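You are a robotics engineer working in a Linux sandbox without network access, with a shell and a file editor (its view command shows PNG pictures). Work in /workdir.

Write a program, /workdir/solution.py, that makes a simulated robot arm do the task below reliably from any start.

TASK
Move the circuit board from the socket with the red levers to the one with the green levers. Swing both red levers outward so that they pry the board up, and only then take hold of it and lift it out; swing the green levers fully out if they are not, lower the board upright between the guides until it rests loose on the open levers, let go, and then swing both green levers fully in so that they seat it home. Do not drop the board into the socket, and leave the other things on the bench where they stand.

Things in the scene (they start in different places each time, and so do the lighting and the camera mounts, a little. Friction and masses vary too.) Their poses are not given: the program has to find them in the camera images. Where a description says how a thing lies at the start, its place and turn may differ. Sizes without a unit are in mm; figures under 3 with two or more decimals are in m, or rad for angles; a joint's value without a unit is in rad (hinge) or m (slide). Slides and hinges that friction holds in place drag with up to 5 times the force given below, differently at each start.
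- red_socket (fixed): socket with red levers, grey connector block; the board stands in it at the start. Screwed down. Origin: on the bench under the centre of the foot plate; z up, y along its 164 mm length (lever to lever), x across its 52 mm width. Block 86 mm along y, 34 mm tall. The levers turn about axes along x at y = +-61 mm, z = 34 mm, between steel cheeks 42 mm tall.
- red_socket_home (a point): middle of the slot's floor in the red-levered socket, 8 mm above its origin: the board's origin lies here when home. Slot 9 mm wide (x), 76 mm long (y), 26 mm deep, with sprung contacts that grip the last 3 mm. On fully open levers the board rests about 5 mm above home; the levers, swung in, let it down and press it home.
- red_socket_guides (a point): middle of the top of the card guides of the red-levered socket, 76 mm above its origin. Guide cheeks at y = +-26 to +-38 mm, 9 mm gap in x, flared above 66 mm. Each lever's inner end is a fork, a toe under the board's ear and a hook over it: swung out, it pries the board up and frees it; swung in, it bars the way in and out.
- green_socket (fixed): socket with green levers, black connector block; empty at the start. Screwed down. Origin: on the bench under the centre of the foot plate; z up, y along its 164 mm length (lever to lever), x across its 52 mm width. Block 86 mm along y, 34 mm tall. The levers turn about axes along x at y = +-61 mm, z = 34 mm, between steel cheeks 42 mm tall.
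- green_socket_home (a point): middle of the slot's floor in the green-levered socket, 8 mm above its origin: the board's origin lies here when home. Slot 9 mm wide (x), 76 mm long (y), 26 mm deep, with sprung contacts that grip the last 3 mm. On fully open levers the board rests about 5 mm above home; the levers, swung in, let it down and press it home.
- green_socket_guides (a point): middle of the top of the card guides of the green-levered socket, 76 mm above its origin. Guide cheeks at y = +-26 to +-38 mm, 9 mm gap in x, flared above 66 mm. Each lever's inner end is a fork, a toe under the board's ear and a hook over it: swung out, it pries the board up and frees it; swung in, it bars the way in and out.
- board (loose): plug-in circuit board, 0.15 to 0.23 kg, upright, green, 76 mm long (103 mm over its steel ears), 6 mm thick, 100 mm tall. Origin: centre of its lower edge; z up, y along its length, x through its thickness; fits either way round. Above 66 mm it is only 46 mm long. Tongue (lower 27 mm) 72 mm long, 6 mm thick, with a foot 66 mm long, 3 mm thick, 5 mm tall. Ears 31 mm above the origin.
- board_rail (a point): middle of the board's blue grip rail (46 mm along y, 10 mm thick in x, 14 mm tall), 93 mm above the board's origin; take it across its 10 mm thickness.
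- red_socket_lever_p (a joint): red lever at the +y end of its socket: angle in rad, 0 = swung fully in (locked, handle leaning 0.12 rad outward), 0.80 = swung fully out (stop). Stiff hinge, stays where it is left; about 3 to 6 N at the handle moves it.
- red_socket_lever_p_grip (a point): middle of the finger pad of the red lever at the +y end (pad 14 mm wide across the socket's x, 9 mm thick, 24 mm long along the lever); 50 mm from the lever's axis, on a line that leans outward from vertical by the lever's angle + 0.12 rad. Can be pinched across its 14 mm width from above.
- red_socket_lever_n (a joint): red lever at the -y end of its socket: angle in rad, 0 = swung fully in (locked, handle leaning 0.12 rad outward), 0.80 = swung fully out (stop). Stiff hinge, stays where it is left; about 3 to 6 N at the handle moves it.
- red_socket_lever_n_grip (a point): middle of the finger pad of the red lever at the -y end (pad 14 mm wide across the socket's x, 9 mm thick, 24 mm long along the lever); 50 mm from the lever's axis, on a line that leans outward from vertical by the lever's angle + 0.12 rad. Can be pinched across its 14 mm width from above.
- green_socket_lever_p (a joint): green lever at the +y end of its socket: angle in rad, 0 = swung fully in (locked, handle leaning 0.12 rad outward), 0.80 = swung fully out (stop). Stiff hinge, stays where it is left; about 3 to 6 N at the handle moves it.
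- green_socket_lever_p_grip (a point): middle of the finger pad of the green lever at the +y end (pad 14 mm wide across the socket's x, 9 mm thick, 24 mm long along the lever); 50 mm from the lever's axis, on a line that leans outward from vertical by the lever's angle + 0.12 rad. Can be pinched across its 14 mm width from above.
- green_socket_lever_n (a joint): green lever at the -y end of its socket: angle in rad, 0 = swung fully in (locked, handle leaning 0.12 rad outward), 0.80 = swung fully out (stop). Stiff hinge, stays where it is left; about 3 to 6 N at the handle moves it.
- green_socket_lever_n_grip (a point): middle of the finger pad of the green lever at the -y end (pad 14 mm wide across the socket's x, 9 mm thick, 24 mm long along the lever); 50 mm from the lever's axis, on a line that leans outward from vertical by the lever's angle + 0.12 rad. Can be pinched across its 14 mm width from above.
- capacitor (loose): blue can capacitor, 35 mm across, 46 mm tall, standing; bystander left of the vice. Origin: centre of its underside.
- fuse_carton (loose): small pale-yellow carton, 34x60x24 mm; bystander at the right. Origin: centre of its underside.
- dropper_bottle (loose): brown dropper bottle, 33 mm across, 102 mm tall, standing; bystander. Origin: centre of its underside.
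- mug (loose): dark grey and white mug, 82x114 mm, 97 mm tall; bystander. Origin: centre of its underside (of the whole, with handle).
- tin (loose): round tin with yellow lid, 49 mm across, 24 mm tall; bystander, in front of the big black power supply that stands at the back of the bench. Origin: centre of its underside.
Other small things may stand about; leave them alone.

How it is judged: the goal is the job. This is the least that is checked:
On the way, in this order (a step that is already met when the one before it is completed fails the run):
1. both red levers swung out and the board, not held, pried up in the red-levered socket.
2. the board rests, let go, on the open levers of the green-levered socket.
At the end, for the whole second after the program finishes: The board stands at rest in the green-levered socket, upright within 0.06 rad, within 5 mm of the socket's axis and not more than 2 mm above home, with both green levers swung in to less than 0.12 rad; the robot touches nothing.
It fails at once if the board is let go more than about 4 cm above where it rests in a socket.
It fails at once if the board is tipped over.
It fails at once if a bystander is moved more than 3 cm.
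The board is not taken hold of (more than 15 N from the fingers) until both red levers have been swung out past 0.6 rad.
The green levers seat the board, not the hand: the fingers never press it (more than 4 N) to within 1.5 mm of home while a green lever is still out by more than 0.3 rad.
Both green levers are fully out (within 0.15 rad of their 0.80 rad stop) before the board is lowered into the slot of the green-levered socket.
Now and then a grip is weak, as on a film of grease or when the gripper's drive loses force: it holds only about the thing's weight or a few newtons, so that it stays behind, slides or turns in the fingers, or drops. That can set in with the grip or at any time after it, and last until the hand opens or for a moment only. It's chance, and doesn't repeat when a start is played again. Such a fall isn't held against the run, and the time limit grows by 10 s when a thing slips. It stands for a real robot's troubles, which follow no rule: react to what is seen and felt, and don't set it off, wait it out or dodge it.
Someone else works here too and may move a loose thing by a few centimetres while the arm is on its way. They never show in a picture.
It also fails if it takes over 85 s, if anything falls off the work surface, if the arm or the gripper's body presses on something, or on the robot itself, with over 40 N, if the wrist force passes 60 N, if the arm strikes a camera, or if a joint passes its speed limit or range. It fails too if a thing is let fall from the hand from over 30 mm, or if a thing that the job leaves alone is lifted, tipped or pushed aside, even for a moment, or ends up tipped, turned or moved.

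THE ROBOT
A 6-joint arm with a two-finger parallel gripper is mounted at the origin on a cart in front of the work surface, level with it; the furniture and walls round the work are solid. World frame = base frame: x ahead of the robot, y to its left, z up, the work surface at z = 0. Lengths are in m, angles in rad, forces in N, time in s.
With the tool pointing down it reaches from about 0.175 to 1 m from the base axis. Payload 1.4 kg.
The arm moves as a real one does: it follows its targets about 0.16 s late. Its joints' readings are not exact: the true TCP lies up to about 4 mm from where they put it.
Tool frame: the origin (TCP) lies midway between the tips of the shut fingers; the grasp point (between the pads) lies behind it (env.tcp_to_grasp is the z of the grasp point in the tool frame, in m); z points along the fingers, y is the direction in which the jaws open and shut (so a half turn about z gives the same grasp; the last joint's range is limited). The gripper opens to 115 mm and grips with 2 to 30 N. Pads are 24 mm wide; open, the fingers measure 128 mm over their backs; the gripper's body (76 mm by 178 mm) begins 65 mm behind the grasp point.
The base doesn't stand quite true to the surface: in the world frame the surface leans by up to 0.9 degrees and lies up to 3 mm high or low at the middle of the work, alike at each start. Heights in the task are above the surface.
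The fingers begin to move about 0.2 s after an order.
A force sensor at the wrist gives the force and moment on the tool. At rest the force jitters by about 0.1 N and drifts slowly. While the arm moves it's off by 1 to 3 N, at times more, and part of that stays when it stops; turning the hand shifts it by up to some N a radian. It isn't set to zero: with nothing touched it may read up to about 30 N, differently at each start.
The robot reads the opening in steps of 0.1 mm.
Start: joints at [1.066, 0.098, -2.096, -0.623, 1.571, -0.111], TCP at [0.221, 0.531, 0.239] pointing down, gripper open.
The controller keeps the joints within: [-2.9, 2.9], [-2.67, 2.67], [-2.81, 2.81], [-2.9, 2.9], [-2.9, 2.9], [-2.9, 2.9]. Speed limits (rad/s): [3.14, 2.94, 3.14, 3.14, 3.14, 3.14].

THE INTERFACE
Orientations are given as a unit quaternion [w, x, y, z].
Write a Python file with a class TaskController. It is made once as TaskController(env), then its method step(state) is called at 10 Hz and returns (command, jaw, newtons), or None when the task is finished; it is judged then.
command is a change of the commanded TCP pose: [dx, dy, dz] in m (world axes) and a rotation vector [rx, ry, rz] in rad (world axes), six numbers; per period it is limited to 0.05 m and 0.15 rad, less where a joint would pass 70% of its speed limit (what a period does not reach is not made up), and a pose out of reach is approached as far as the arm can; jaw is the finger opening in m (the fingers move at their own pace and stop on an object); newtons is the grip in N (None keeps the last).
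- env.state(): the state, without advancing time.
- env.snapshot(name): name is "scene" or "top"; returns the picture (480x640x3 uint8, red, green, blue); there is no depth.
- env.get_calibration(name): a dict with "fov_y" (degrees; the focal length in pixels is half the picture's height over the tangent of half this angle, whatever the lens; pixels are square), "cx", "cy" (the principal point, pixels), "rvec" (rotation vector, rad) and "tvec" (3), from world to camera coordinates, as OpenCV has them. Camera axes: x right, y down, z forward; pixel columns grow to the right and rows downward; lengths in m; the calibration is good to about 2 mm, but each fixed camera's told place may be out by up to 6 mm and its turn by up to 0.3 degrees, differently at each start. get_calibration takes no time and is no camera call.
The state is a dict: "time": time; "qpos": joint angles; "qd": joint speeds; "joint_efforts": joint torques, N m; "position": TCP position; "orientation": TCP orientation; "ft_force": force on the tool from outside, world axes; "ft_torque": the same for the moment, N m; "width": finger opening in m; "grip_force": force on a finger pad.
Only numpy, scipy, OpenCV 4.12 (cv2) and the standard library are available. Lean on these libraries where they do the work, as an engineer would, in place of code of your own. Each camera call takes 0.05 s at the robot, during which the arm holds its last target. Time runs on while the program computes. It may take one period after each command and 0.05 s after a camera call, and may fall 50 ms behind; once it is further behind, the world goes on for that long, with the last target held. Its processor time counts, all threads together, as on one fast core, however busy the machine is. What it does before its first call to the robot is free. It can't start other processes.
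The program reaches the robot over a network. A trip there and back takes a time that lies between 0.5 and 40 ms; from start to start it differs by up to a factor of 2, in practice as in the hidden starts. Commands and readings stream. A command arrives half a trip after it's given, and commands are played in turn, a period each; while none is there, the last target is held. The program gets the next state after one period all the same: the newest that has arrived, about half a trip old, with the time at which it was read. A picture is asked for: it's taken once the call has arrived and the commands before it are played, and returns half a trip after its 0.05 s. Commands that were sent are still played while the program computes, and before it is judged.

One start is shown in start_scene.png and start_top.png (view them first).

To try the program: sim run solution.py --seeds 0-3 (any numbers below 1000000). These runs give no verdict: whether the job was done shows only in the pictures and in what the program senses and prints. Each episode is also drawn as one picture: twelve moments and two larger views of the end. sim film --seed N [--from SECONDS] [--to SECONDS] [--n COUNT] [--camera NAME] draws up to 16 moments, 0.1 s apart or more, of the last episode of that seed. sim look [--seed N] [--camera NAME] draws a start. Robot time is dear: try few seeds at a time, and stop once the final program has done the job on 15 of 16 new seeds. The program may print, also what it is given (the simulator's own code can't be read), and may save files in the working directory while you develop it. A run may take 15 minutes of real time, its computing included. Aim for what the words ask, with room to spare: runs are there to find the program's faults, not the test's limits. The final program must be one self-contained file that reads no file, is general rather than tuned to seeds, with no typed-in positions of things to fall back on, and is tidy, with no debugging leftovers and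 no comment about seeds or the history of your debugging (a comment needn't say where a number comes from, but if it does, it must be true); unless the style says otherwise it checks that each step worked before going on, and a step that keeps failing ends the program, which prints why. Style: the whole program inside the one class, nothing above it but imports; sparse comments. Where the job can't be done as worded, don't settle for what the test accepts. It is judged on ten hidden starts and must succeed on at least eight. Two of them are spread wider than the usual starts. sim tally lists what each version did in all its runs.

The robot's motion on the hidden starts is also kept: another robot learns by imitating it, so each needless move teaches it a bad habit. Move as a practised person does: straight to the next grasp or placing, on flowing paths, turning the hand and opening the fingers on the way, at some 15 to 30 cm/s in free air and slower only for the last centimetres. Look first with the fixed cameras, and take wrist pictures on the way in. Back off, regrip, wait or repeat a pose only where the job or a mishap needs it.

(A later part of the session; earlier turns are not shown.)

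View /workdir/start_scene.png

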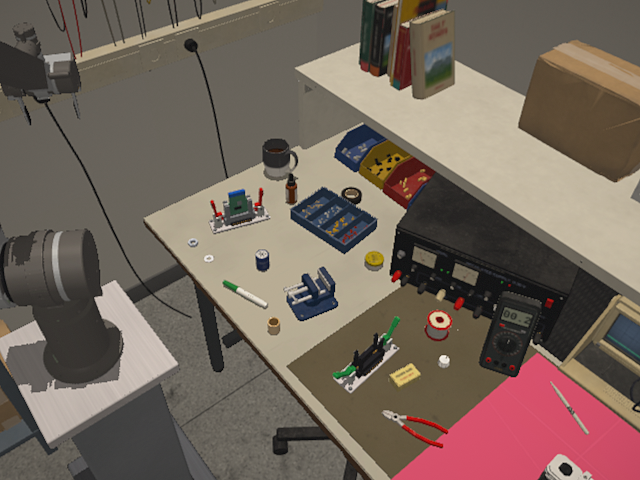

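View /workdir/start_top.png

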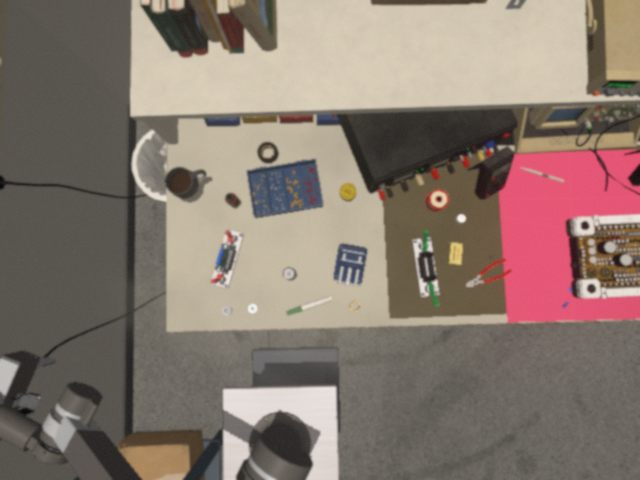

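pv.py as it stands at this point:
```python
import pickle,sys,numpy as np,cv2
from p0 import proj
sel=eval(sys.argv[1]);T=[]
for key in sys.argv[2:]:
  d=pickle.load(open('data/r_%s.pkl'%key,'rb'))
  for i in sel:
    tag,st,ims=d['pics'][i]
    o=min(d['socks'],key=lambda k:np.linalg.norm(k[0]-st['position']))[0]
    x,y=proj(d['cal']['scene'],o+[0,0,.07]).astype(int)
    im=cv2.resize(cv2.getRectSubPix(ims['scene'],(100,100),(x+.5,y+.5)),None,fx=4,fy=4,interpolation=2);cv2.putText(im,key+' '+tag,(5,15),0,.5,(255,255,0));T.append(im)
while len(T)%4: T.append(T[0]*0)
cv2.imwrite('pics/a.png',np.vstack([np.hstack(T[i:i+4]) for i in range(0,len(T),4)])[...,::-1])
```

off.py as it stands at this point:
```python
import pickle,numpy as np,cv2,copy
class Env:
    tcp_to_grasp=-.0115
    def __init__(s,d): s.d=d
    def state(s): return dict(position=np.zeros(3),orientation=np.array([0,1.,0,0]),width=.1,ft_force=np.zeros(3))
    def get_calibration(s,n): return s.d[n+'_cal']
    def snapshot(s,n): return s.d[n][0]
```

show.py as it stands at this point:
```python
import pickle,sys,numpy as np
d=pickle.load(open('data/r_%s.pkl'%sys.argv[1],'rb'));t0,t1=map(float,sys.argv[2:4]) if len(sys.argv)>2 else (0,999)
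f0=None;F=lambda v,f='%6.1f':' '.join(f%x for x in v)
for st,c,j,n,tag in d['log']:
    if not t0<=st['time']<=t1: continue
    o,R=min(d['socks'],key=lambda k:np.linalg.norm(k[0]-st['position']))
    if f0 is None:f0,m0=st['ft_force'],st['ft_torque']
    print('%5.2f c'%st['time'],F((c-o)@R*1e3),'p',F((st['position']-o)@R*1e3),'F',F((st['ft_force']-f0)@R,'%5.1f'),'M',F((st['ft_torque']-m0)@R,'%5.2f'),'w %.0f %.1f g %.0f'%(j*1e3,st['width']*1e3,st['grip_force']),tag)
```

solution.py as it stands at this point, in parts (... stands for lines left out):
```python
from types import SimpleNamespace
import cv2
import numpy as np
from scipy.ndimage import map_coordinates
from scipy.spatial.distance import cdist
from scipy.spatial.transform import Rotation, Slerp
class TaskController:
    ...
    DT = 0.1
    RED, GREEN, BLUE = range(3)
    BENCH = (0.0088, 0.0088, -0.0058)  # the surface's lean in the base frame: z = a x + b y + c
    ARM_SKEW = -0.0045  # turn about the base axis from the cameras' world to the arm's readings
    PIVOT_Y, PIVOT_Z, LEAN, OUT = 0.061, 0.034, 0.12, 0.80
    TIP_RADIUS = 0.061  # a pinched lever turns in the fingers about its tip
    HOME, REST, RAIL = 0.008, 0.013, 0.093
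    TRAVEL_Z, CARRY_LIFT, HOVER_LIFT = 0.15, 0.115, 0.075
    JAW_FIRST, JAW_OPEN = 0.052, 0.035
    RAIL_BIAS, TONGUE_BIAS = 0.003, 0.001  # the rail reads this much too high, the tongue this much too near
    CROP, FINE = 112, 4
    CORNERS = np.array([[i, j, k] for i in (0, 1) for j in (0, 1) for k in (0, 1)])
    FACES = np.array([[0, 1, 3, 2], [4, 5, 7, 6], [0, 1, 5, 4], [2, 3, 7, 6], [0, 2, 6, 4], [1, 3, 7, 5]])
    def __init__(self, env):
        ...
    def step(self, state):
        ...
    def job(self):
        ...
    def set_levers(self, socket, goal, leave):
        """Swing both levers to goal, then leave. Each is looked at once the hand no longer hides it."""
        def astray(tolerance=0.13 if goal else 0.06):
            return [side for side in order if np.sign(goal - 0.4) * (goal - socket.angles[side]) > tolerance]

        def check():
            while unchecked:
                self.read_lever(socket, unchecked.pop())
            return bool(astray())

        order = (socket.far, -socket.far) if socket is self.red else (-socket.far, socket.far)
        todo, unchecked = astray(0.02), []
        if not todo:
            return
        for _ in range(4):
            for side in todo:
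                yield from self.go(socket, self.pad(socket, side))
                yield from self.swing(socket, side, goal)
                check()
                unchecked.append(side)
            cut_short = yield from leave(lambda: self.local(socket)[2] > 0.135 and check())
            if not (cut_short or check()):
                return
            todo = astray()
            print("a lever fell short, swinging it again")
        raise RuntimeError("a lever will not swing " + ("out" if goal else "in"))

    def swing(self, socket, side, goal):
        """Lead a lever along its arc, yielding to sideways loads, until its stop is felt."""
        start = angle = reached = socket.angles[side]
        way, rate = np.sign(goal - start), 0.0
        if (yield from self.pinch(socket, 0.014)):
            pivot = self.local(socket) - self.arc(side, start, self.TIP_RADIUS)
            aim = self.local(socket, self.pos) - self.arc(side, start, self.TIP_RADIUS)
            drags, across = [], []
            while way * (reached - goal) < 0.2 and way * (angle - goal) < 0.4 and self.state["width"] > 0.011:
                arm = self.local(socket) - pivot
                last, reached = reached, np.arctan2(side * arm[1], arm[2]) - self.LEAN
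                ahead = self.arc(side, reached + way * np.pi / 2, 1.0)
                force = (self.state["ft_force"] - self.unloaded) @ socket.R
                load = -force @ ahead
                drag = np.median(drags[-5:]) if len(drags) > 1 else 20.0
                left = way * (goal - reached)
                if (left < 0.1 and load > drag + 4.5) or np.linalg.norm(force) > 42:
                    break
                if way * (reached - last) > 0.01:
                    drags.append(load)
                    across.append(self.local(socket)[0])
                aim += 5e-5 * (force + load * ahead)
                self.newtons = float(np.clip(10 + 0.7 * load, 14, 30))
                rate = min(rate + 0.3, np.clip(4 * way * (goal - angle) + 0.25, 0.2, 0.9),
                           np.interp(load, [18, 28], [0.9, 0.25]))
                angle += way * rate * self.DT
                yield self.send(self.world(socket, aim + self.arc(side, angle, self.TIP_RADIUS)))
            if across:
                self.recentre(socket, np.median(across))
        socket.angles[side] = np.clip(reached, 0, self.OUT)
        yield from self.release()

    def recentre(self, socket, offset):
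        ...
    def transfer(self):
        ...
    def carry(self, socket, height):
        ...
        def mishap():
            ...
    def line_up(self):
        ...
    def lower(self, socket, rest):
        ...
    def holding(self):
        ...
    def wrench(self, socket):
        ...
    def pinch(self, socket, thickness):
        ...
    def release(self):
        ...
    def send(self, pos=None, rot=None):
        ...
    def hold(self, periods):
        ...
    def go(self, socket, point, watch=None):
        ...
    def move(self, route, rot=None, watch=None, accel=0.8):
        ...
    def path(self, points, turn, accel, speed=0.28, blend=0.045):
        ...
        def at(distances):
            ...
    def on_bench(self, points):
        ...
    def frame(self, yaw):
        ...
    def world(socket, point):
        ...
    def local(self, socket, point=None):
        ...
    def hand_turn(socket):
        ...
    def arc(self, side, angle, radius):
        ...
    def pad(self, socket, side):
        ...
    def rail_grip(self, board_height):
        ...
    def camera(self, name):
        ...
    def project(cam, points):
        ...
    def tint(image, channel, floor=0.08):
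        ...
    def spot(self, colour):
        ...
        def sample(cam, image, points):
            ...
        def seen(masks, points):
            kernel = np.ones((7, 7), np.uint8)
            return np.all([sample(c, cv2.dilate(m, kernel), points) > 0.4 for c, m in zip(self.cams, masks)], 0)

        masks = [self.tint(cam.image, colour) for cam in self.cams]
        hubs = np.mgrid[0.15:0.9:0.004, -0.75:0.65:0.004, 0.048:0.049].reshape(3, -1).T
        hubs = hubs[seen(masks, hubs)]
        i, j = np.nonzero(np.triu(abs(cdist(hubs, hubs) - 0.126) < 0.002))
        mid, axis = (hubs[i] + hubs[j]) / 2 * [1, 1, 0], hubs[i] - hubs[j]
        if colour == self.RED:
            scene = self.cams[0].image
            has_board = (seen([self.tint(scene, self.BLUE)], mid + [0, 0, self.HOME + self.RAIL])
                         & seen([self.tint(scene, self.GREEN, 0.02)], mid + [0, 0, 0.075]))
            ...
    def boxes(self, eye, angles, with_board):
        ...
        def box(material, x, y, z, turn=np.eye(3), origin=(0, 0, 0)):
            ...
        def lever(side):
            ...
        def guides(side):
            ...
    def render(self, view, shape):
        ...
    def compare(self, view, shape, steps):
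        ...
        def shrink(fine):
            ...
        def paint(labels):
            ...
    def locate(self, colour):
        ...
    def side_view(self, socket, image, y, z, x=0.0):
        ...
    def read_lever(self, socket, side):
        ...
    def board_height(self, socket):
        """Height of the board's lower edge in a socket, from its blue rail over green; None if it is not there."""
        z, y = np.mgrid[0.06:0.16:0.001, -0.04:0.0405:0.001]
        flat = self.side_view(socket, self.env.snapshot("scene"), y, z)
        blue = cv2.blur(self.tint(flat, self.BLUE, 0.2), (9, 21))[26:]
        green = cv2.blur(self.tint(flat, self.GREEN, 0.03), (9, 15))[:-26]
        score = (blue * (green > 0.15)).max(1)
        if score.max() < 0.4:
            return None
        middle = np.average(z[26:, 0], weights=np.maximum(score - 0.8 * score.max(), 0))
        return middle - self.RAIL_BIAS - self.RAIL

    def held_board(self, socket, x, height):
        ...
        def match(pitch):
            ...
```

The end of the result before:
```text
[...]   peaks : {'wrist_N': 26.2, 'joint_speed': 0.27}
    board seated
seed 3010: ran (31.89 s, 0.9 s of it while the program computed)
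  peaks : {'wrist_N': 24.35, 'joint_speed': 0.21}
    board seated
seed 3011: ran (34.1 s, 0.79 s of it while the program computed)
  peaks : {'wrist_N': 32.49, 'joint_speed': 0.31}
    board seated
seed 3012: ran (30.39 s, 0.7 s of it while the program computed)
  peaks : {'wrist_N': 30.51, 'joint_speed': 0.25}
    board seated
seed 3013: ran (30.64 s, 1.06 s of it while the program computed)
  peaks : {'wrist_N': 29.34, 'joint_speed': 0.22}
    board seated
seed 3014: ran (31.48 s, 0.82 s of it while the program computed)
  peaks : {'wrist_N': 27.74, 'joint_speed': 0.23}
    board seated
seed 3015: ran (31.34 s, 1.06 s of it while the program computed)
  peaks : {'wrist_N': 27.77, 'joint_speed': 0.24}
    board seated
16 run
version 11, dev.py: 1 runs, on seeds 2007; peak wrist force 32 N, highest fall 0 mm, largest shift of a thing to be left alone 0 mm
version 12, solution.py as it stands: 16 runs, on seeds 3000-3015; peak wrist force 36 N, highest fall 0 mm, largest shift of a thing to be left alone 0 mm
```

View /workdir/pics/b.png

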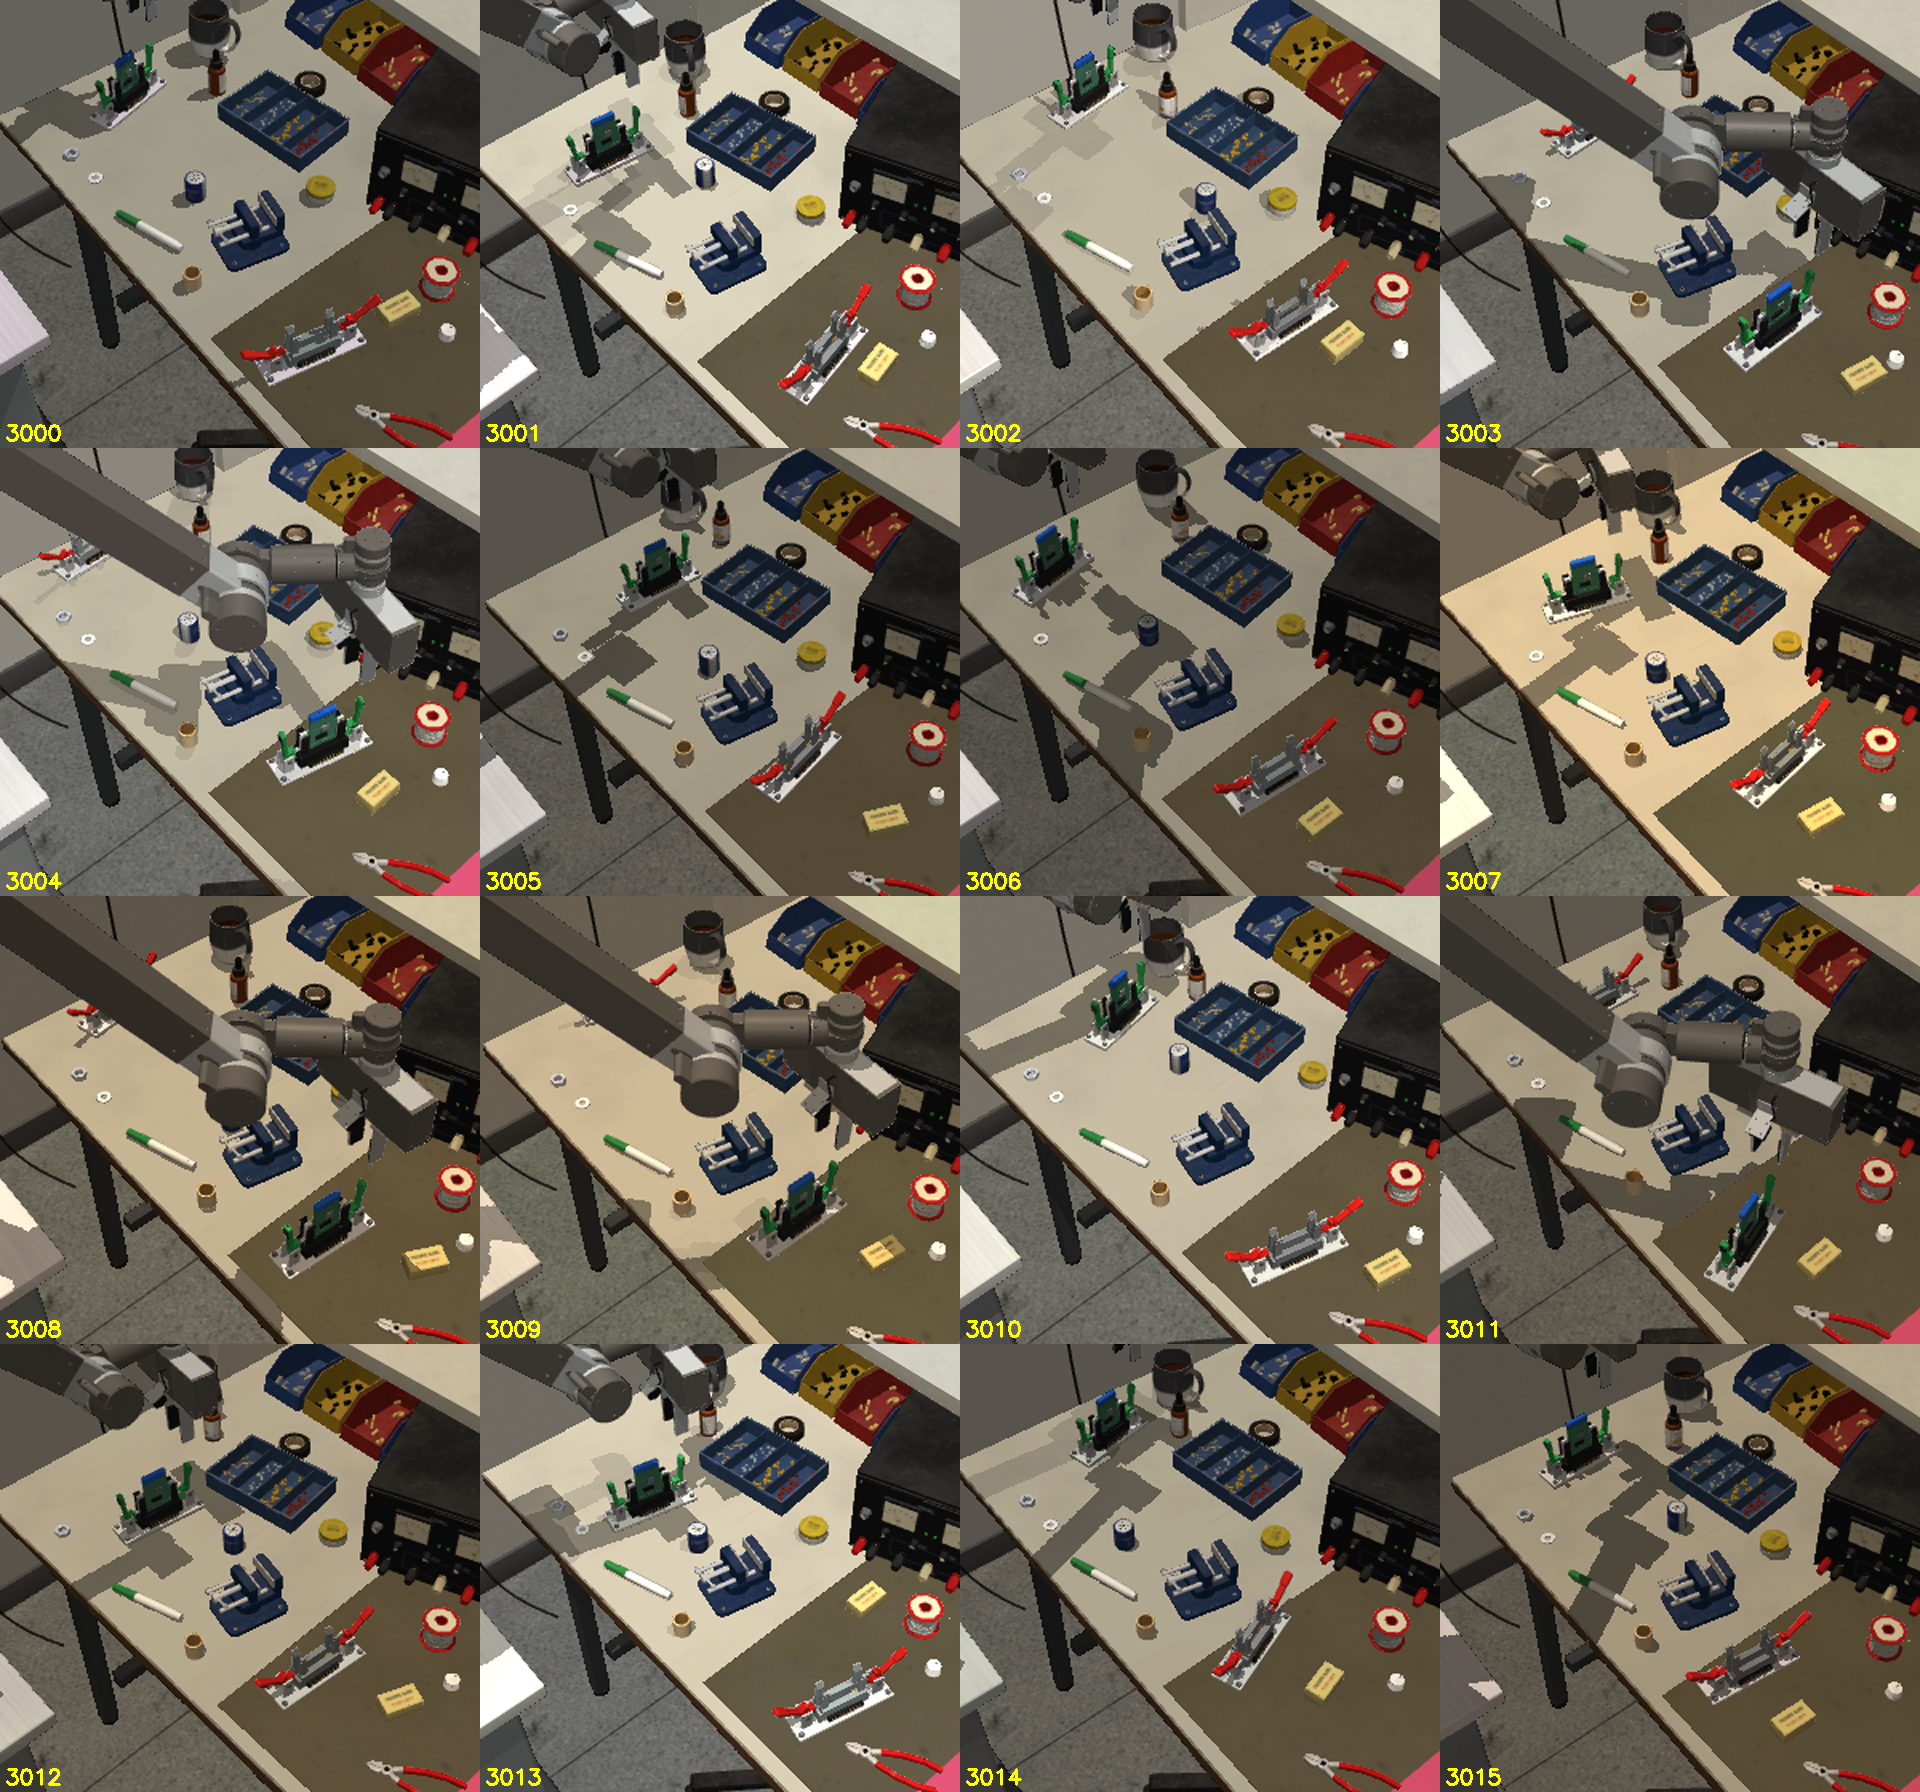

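```bash
cd /workdir; sim run dev.py --seeds 3005 | tee o.txt; K=$(grep -o 'key [0-9.]*' o.txt | cut -c5-); echo $K > key; python3 pv.py '[0,-5,-4,-1]' $K; python3 - <<E
from off import *
from solution import TaskController as T
d=pickle.load(open('data/r_$K.pkl','rb'));P=d['pics']
env=Env({'scene':[P[0][2]['scene']],'top':[P[1][2]['top']],'scene_cal':d['cal']['scene'],'top_cal':d['cal']['top']})
c=T(env);c.cams=[c.camera(n) for n in('scene','top')];g=c.locate(1)
z,y=np.mgrid[.12:.06:-.004,.012:.0125]
print(np.c_[z*1e3,c.side_view(g,P[-1][2]['scene'],y,z)[:,0]].round())
E
```

View /workdir/pics/a.png

```text
seed 3005: ran (30.39 s, 0.54 s of it while the program computed)
  peaks (forces smoothed over 0.04 s; joint_speed as a share of its limit): {'wrist_N': 34.97, 'joint_speed': 0.22}
  printed:
    sock [499.0, -351.0] 0.14 [0.0, 0.0] | sock [581.0, 117.0] -0.06 [0.74, 0.76] | key 0.55738
    x 9.0 | lev 0.8 0.79 | lev 0.77 0.8 | x -1.6 | x -0.3 | lev 0.8 0.77 | lev 0.8 0.78 | held [0.95, 0.03] [-0.0, 0.0] | low True [0.2, -0.5, -0.3] | t22.6 h None
    stopped: the green levers are in, but the board is not seen at home
    x 0.1 | x 0.3 | lev 0.01 0.0 | lev 0.0 0.0 | t29.0 h None
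seed 3005 drawn, picture: /workdir/pics/film_104_3005.png
1 run
[[120. 196. 188. 164.]
 [116. 185. 179. 159.]
 [112. 105. 111. 124.]
 [108.  51.  67. 106.]
 [104.  55.  69. 106.]
 [100.  57.  69. 104.]
 [ 96.  58.  69.  98.]
 [ 92.  63.  79.  75.]
 [ 88.  67.  85.  66.]
 [ 84.  66.  84.  68.]
 [ 80.  66.  84.  69.]
 [ 76.  66.  84.  69.]
 [ 72.  67.  84.  69.]
 [ 68.  67.  84.  70.]
 [ 64.  68.  85.  70.]]
```

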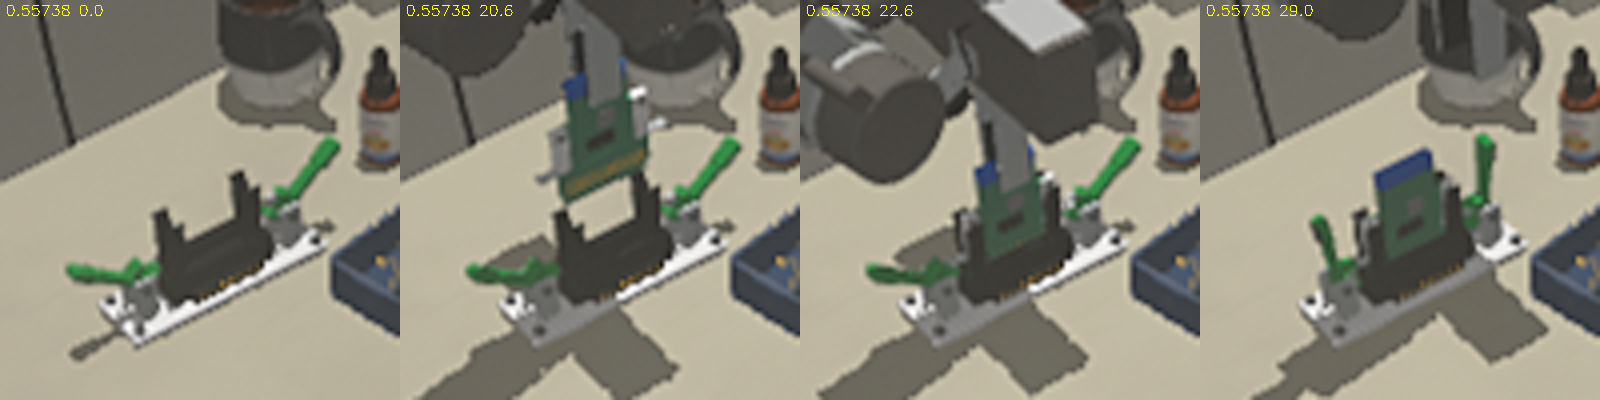

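```bash
cd /workdir; python3 show.py 0.55738 3.4 7.5 | cut -c1-140; python3 - <<'E'
s=open('solution.py').read()
def rep(a,b):
    global s
    assert s.count(a)==1,a
    s=s.replace(a,b)
rep("""                    across.append(self.local(socket)[0])
""","")
rep("""                arm = self.local(socket) - pivot
""","""                arm = self.local(socket) - pivot
                across.append(self.local(socket)[0])
""")
rep("self.tint(flat, self.BLUE, 0.2)","self.tint(flat, self.BLUE)")
rep("self.tint(flat, self.GREEN, 0.03)","self.tint(flat, self.GREEN, 0.02)")
rep("self.tint(scene, self.BLUE)","self.tint(scene, self.BLUE, 0.04)")
rep("self.tint(scene, self.GREEN, 0.02)","self.tint(scene, self.GREEN, 0.0)")
rep("""        todo, unchecked = astray(0.02), []
        if not todo:
            return
""","""        todo, unchecked = astray(0.02) or order[:1], []  # at least one, since pinching it centres the hand
""")
open('solution.py','w').write(s)
E
cat > r6.py <<'E'
from off import *
from solution import TaskController as T
import glob
R=lambda h:None if h is None else round(h*1e3,1)
for f in sorted(glob.glob('data/[rs]*')):
    d=pickle.load(open(f,'rb'));P=d.get('pics')
    if P is not None and len(P[0][2])>1:continue
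    env=Env({'scene':[P[0][2]['scene']],'top':[P[1][2]['top']],'scene_cal':d['cal']['scene'],'top_cal':d['cal']['top']} if P else d)
    c=T(env);c.cams=[c.camera(n) for n in('scene','top')];r,g=c.locate(0),c.locate(1);o=[R(c.board_height(r)),R(c.board_height(g))]
    for i in(-4,-1) if P else():
        env.d['scene']=[P[i][2]['scene']];o.append(R(c.board_height(g)))
    print(*o,end=' | ')
E
python3 r6.py
```

```text
 3.45 c   -9.1  100.1   61.7 p   -9.9  100.0   63.2 F   0.0   0.0   0.0 M  0.00  0.00  0.00 w 0 43.4 g 0 swing/pinch
 3.55 c   -5.4  100.1   61.7 p   -8.3   99.7   63.5 F   9.8  -2.8  -6.1 M -0.56 -1.64 -0.10 w 0 29.1 g 4 pinch/move
 3.65 c   -1.6  100.1   61.7 p   -7.4   99.5   63.8 F   7.8  -4.1  -7.7 M -0.80 -1.37 -0.10 w 0 27.4 g 4 pinch/move
 3.75 c   -1.6  100.1   61.7 p   -5.3   99.4   64.0 F   7.8  -4.1  -7.4 M -0.80 -1.38 -0.09 w 0 23.2 g 4 pinch/hold
 3.85 c   -1.2  101.0   60.1 p   -2.0   99.3   64.1 F   8.2  -3.1  -6.7 M -0.60 -1.45 -0.08 w 0 16.5 g 4 swing/a 0.76 L -2.9
 3.95 c   -1.0  102.0   58.7 p   -0.5   99.3   64.1 F   4.3  -0.3  -0.4 M -0.01 -0.71 -0.11 w 0 13.8 g 14 swing/a 0.76 L 0.1
 4.05 c   -0.9  103.2   58.1 p   -0.3   99.3   63.9 F   2.0   8.4  10.8 M  1.64 -0.30 -0.06 w 0 13.8 g 14 swing/a 0.77 L 3.3
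 4.15 c   -0.9  104.8   57.9 p   -0.1   99.7   63.0 F  -0.1  13.3  22.7 M  2.57 -0.02  0.00 w 0 13.8 g 14 swing/a 0.78 L 9.8
 4.25 c   -0.9  106.4   57.6 p   -0.1   99.8   62.9 F  -0.7  10.1  22.3 M  1.95  0.12 -0.01 w 0 13.8 g 17 swing/a 0.78 L 11.5
 4.35 c   -0.9  107.3   56.8 p   -0.1   99.9   63.1 F   0.4   0.0  11.7 M  0.02 -0.08  0.00 w 0 13.8 g 18 swing/a 0.78 L 9.4
 4.45 c   -0.8  107.7   55.5 p   -0.2  100.0   63.2 F   1.8  -9.6   1.5 M -1.79 -0.33  0.00 w 0 13.8 g 17 swing/a 0.78 L 7.4
 4.55 c   -0.7  108.1   54.3 p   -0.2  100.0   63.2 F   1.7 -10.3   4.1 M -1.88 -0.29  0.00 w 0 13.8 g 15 swing/a 0.78 L 9.8
 4.65 c   -0.7  108.9   53.4 p   -0.1  100.1   62.9 F  -0.1  -3.6  15.7 M -0.65  0.03  0.01 w 0 13.8 g 17 swing/a 0.79 L 14.8
 4.75 c   -0.8  110.3   53.0 p    0.0  100.2   62.5 F  -2.2   4.0  29.2 M  0.81  0.42 -0.01 w 0 13.6 g 20 swing/a 0.79 L 20.9
 4.85 c   -1.0  111.9   52.7 p    0.1  100.3   62.3 F  -3.5   5.4  34.6 M  1.10  0.61 -0.01 w 0 13.6 g 25 swing/a 0.80 L 24.4
 4.95 c   -1.1  113.1   52.1 p    0.0  100.3   62.4 F  -2.5  -0.5  29.8 M -0.03  0.50 -0.02 w 0 13.6 g 27 swing/a 0.80 L 24.2
 5.05 c   -1.2  113.8   51.2 p   -0.1  100.4   62.5 F  -1.3  -9.6  20.6 M -1.73  0.23 -0.01 w 0 13.6 g 27 swing/a 0.80 L 22.4
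 5.15 c   -1.2  114.2   50.0 p   -0.1  100.5   62.5 F  -0.5 -14.5  17.0 M -2.65  0.08 -0.00 w 0 13.6 g 26 swing/a 0.80 L 22.6
 5.25 c   -0.1  100.5   62.4 p   -0.1  100.5   62.4 F  -0.7 -12.4  22.3 M -2.26  0.11 -0.01 w 35 13.6 g 26 a 0.80 L 25.5/release
 5.35 c   -0.1   96.8   63.1 p   -0.0  100.6   62.2 F  -1.8  -7.0  31.2 M -1.30  0.30 -0.01 w 35 13.6 g 26 go/move
 5.45 c   -0.1   85.6   65.0 p    0.0  100.2   62.7 F  -2.5   2.2  18.3 M  0.44  0.45 -0.00 w 35 13.6 g 26 go/move
 5.55 c   -0.1   66.9   68.3 p    0.3   98.3   63.9 F   0.2   0.6   0.2 M  0.04 -0.00  0.00 w 35 22.2 g 0 go/move
 5.65 c   -0.1   41.4   72.7 p    0.3   91.2   65.5 F  -0.2   0.8  -0.2 M  0.06  0.00  0.01 w 35 33.1 g 0 go/move
 5.75 c   -0.1   14.3   75.7 p    0.2   76.9   67.5 F  -0.4   0.1  -0.1 M  0.04  0.01 -0.00 w 35 34.7 g 0 go/move
 5.85 c   -0.1  -13.0   75.8 p    0.3   55.2   71.2 F  -0.2   0.6  -0.8 M  0.02 -0.00  0.00 w 35 35.0 g 0 go/move
 5.95 c   -0.1  -40.1   73.0 p    0.5   28.8   75.3 F  -0.2   0.1  -0.3 M  0.01 -0.00  0.00 w 35 35.0 g 0 go/move
 6.05 c   -0.1  -65.6   68.7 p    0.6    1.3   77.5 F   0.4   0.3  -0.9 M -0.00  0.00 -0.00 w 35 35.0 g 0 go/move
 6.15 c   -0.1  -84.3   65.4 p    0.5  -25.9   76.5 F   0.3  -0.9  -0.4 M -0.00  0.01 -0.00 w 35 35.0 g 0 go/move
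 6.25 c   -0.1  -95.5   63.5 p    0.5  -51.9   72.9 F   0.6  -0.4   0.2 M -0.02 -0.00  0.00 w 35 35.0 g 0 go/move
 6.35 c   -0.1  -99.3   62.9 p    0.3  -73.9   68.5 F  -0.3  -1.0  -0.2 M -0.04  0.01 -0.00 w 35 35.0 g 0 go/move
 6.45 c   -0.1  -99.3   62.9 p    0.2  -89.0   65.2 F  -0.1  -1.0  -0.6 M -0.04  0.00  0.01 w 0 35.0 g 0 swing/pinch
 6.55 c   -0.1  -99.3   62.9 p    0.1  -96.6   63.4 F   0.2  -0.4  -0.4 M -0.04  0.00 -0.00 w 0 35.0 g 0 swing/pinch
 6.65 c   -0.1  -99.3   62.9 p    0.1  -98.2   63.1 F   0.1  -0.0  -0.1 M -0.01 -0.01  0.00 w 0 35.0 g 0 swing/pinch
 6.75 c   -0.1  -99.3   62.9 p    0.0  -98.0   63.0 F   0.2  -0.2  -0.2 M -0.00 -0.00  0.00 w 0 26.3 g 0 swing/pinch
 6.85 c   -0.1 -100.4   61.4 p    0.3  -98.2   63.1 F   1.0   0.6  -0.9 M  0.03 -0.08  0.03 w 0 13.9 g 4 swing/a 0.74 L -0.2
 6.95 c   -0.0 -101.7   59.5 p    0.3  -98.2   63.1 F   0.7   3.3  -0.5 M  0.56 -0.10  0.02 w 0 13.9 g 14 swing/a 0.74 L 1.8
 7.05 c   -0.1 -102.3   58.3 p    0.3  -98.5   62.7 F  -0.5  11.3   7.1 M  2.05  0.12  0.04 w 0 13.9 g 14 swing/a 0.75 L 12.8
 7.15 c    0.4  -99.3   61.8 p    0.4  -99.3   61.8 F  -2.2  22.2  20.4 M  4.17  0.43  0.02 w 35 13.8 g 19 a 0.77 L 29.9/release
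 7.25 c    0.4  -99.3   65.9 p    0.5 -100.0   61.0 F  -2.8  24.9  23.7 M  4.57  0.58  0.03 w 35 13.8 g 19 go/move
 7.41 c    0.4  -99.3   77.8 p    0.3  -99.8   62.1 F   0.5   0.3  -0.1 M  0.03 -0.01  0.01 w 35 17.2 g 0 go/move
7.5 None 14.4 8.1 | 6.5 None 14.0 10.2 | 7.3 None 14.6 10.2 | 7.8 None 13.1 9.0 | 7.9 None 11.6 7.7 | 7.2 None 12.5 7.6 | 8.4 None 11.1 7.1 | 7.7 None 12.9 8.0 | 9.7 None 13.7 9.0 | 8.0 None 11.9 7.0 | 7.8 None 13.0 9.2 | 8.3 None 12.0 7.7 | 7.5 None 12.7 7.6 | 7.2 None 10.4 9.2 | 7.9 None 11.6 7.1 | 8.2 None 13.5 7.7 | 8.9 None 13.0 9.0 | 7.4 None 11.5 7.2 | 8.2 None 11.8 7.8 | 8.6 None 13.3 9.2 | 6.9 None 13.0 7.9 | 7.8 None 12.3 8.0 | 7.8 None 14.4 8.8 | 8.0 None 12.6 7.3 | 9.1 None 12.8 8.2 | 7.5 None 12.0 8.1 | 7.8 None | 8.4 None | 7.6 None | 7.4 None | 7.6 None | 7.9 None | 7.3 None | 7.9 None | 8.1 None | 8.2 None | 7.1 None | 7.5 None | 7.4 None | 7.7 None | 8.0 None | 6.1 None | 7.2 None | 7.2 None | 7.5 None | 7.4 None | 9.7 None | 7.4 None | 9.1 None | 7.5 None | 8.3 None | 7.5 None | 7.5 None | 7.3 None |
```

```bash
cd /workdir; python3 - <<'E'
s=open('solution.py').read()
a="""                left = way * (goal - reached)
                if (left < 0.1 and load > drag + 4.5) or np.linalg.norm(force) > 42:
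"""
assert a in s
s=s.replace(a,"""                stalled = way * (angle - reached) > 0.14 and way * (reached - last) < 0.005
                if (way * (goal - reached) < 0.1 and (stalled or load > drag + 4.5)) or np.linalg.norm(force) > 42:
""")
open('solution.py','w').write(s)
E
awk 'length>120' solution.py; sim run solution.py --seeds 3005,4000-4015 --film | sed 's/(forces.*limit)//' | grep -v -e printed -e drawn; sim tally | tail -1
python3 - <<'E'
import cv2,numpy as np,glob
T=[]
for s in range(4000,4016):
    im=cv2.imread(glob.glob('/workdir/pics/film_*_%d.png'%s)[0])[790:1070,740:1040];im=cv2.resize(im,None,fx=1.6,fy=1.6,interpolation=2);cv2.putText(im,str(s),(5,440),0,.7,(0,255,255),2);T.append(im)
cv2.imwrite('/workdir/pics/b.png',np.vstack([np.hstack(T[i:i+4]) for i in range(0,16,4)]))
E
```

View /workdir/pics/b.png

```text
seed 3005: ran (29.82 s, 0.67 s of it while the program computed)
  peaks : {'wrist_N': 35.95, 'joint_speed': 0.22}
    board seated
seed 4000: ran (31.06 s, 0.67 s of it while the program computed)
  peaks : {'wrist_N': 26.27, 'joint_speed': 0.29}
    board seated
seed 4001: ran (31.17 s, 0.59 s of it while the program computed)
  peaks : {'wrist_N': 27.52, 'joint_speed': 0.3}
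    board seated
seed 4002: ran (31.25 s, 0.69 s of it while the program computed)
  peaks : {'wrist_N': 28.21, 'joint_speed': 0.23}
    board seated
seed 4003: ran (32.95 s, 0.69 s of it while the program computed)
  peaks : {'wrist_N': 27.98, 'joint_speed': 0.31}
    board seated
seed 4004: ran (32.92 s, 0.72 s of it while the program computed)
  peaks : {'wrist_N': 26.6, 'joint_speed': 0.3}
    board seated
seed 4005: ran (33.73 s, 0.68 s of it while the program computed)
  peaks : {'wrist_N': 26.14, 'joint_speed': 0.29}
    board seated
seed 4006: ran (31.52 s, 0.54 s of it while the program computed)
  peaks : {'wrist_N': 27.22, 'joint_speed': 0.28}
    board seated
seed 4007: ran (32.16 s, 0.57 s of it while the program computed)
  peaks : {'wrist_N': 25.18, 'joint_speed': 0.24}
    the board is not on the green levers, taking it again
    board seated
seed 4008: ran (31.82 s, 0.74 s of it while the program computed)
  peaks : {'wrist_N': 30.79, 'joint_speed': 0.21}
    board seated
seed 4009: ran (30.71 s, 0.85 s of it while the program computed)
  peaks : {'wrist_N': 26.92, 'joint_speed': 0.24}
    board seated
seed 4010: ran (30.12 s, 0.66 s of it while the program computed)
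  peaks : {'wrist_N': 29.32, 'joint_speed': 0.21}
    board seated
seed 4011: ran (33.78 s, 0.59 s of it while the program computed)
  peaks : {'wrist_N': 25.77, 'joint_speed': 0.27}
    board seated
seed 4012: ran (32.43 s, 0.54 s of it while the program computed)
  peaks : {'wrist_N': 23.37, 'joint_speed': 0.29}
    board seated
seed 4013: ran (30.81 s, 0.72 s of it while the program computed)
  peaks : {'wrist_N': 28.53, 'joint_speed': 0.26}
    board seated
seed 4014: ran (31.21 s, 0.86 s of it while the program computed)
  peaks : {'wrist_N': 30.81, 'joint_speed': 0.27}
    board seated
seed 4015: ran (32.6 s, 0.72 s of it while the program computed)
  peaks : {'wrist_N': 26.03, 'joint_speed': 0.29}
    board seated
17 run
version 13, solution.py as it stands: 17 runs, on seeds 3005,4000-4015; peak wrist force 36 N, highest fall 0 mm, largest shift of a thing to be left alone 0 mm
```

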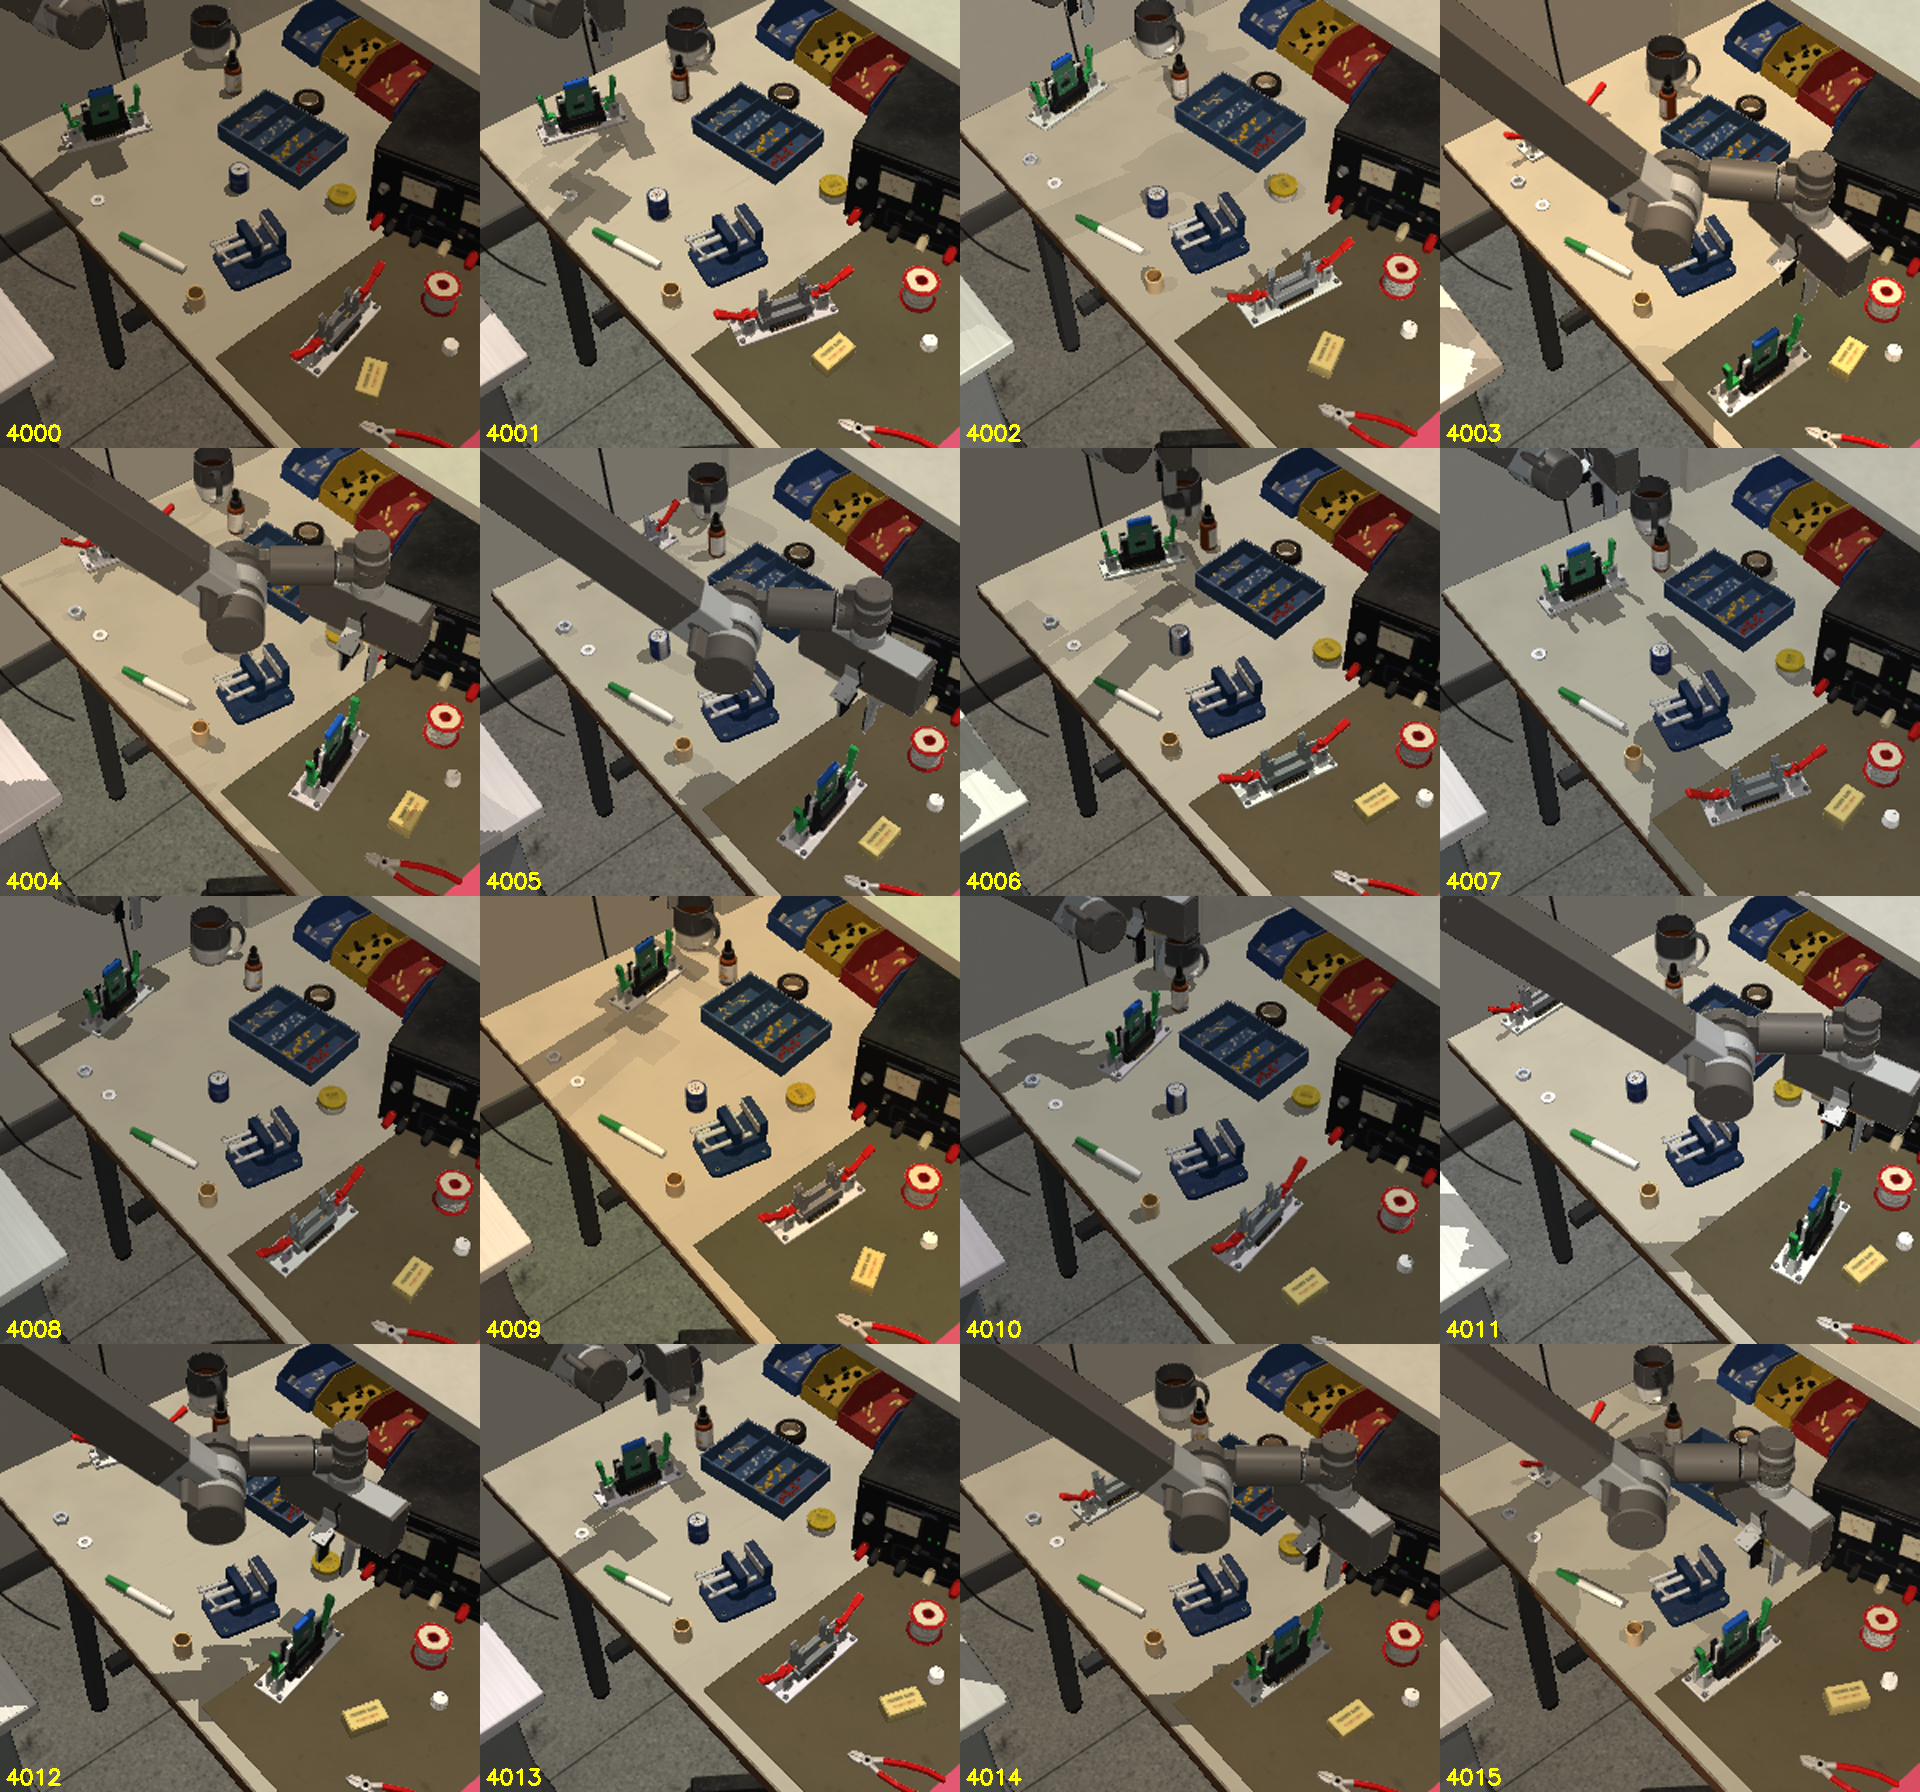

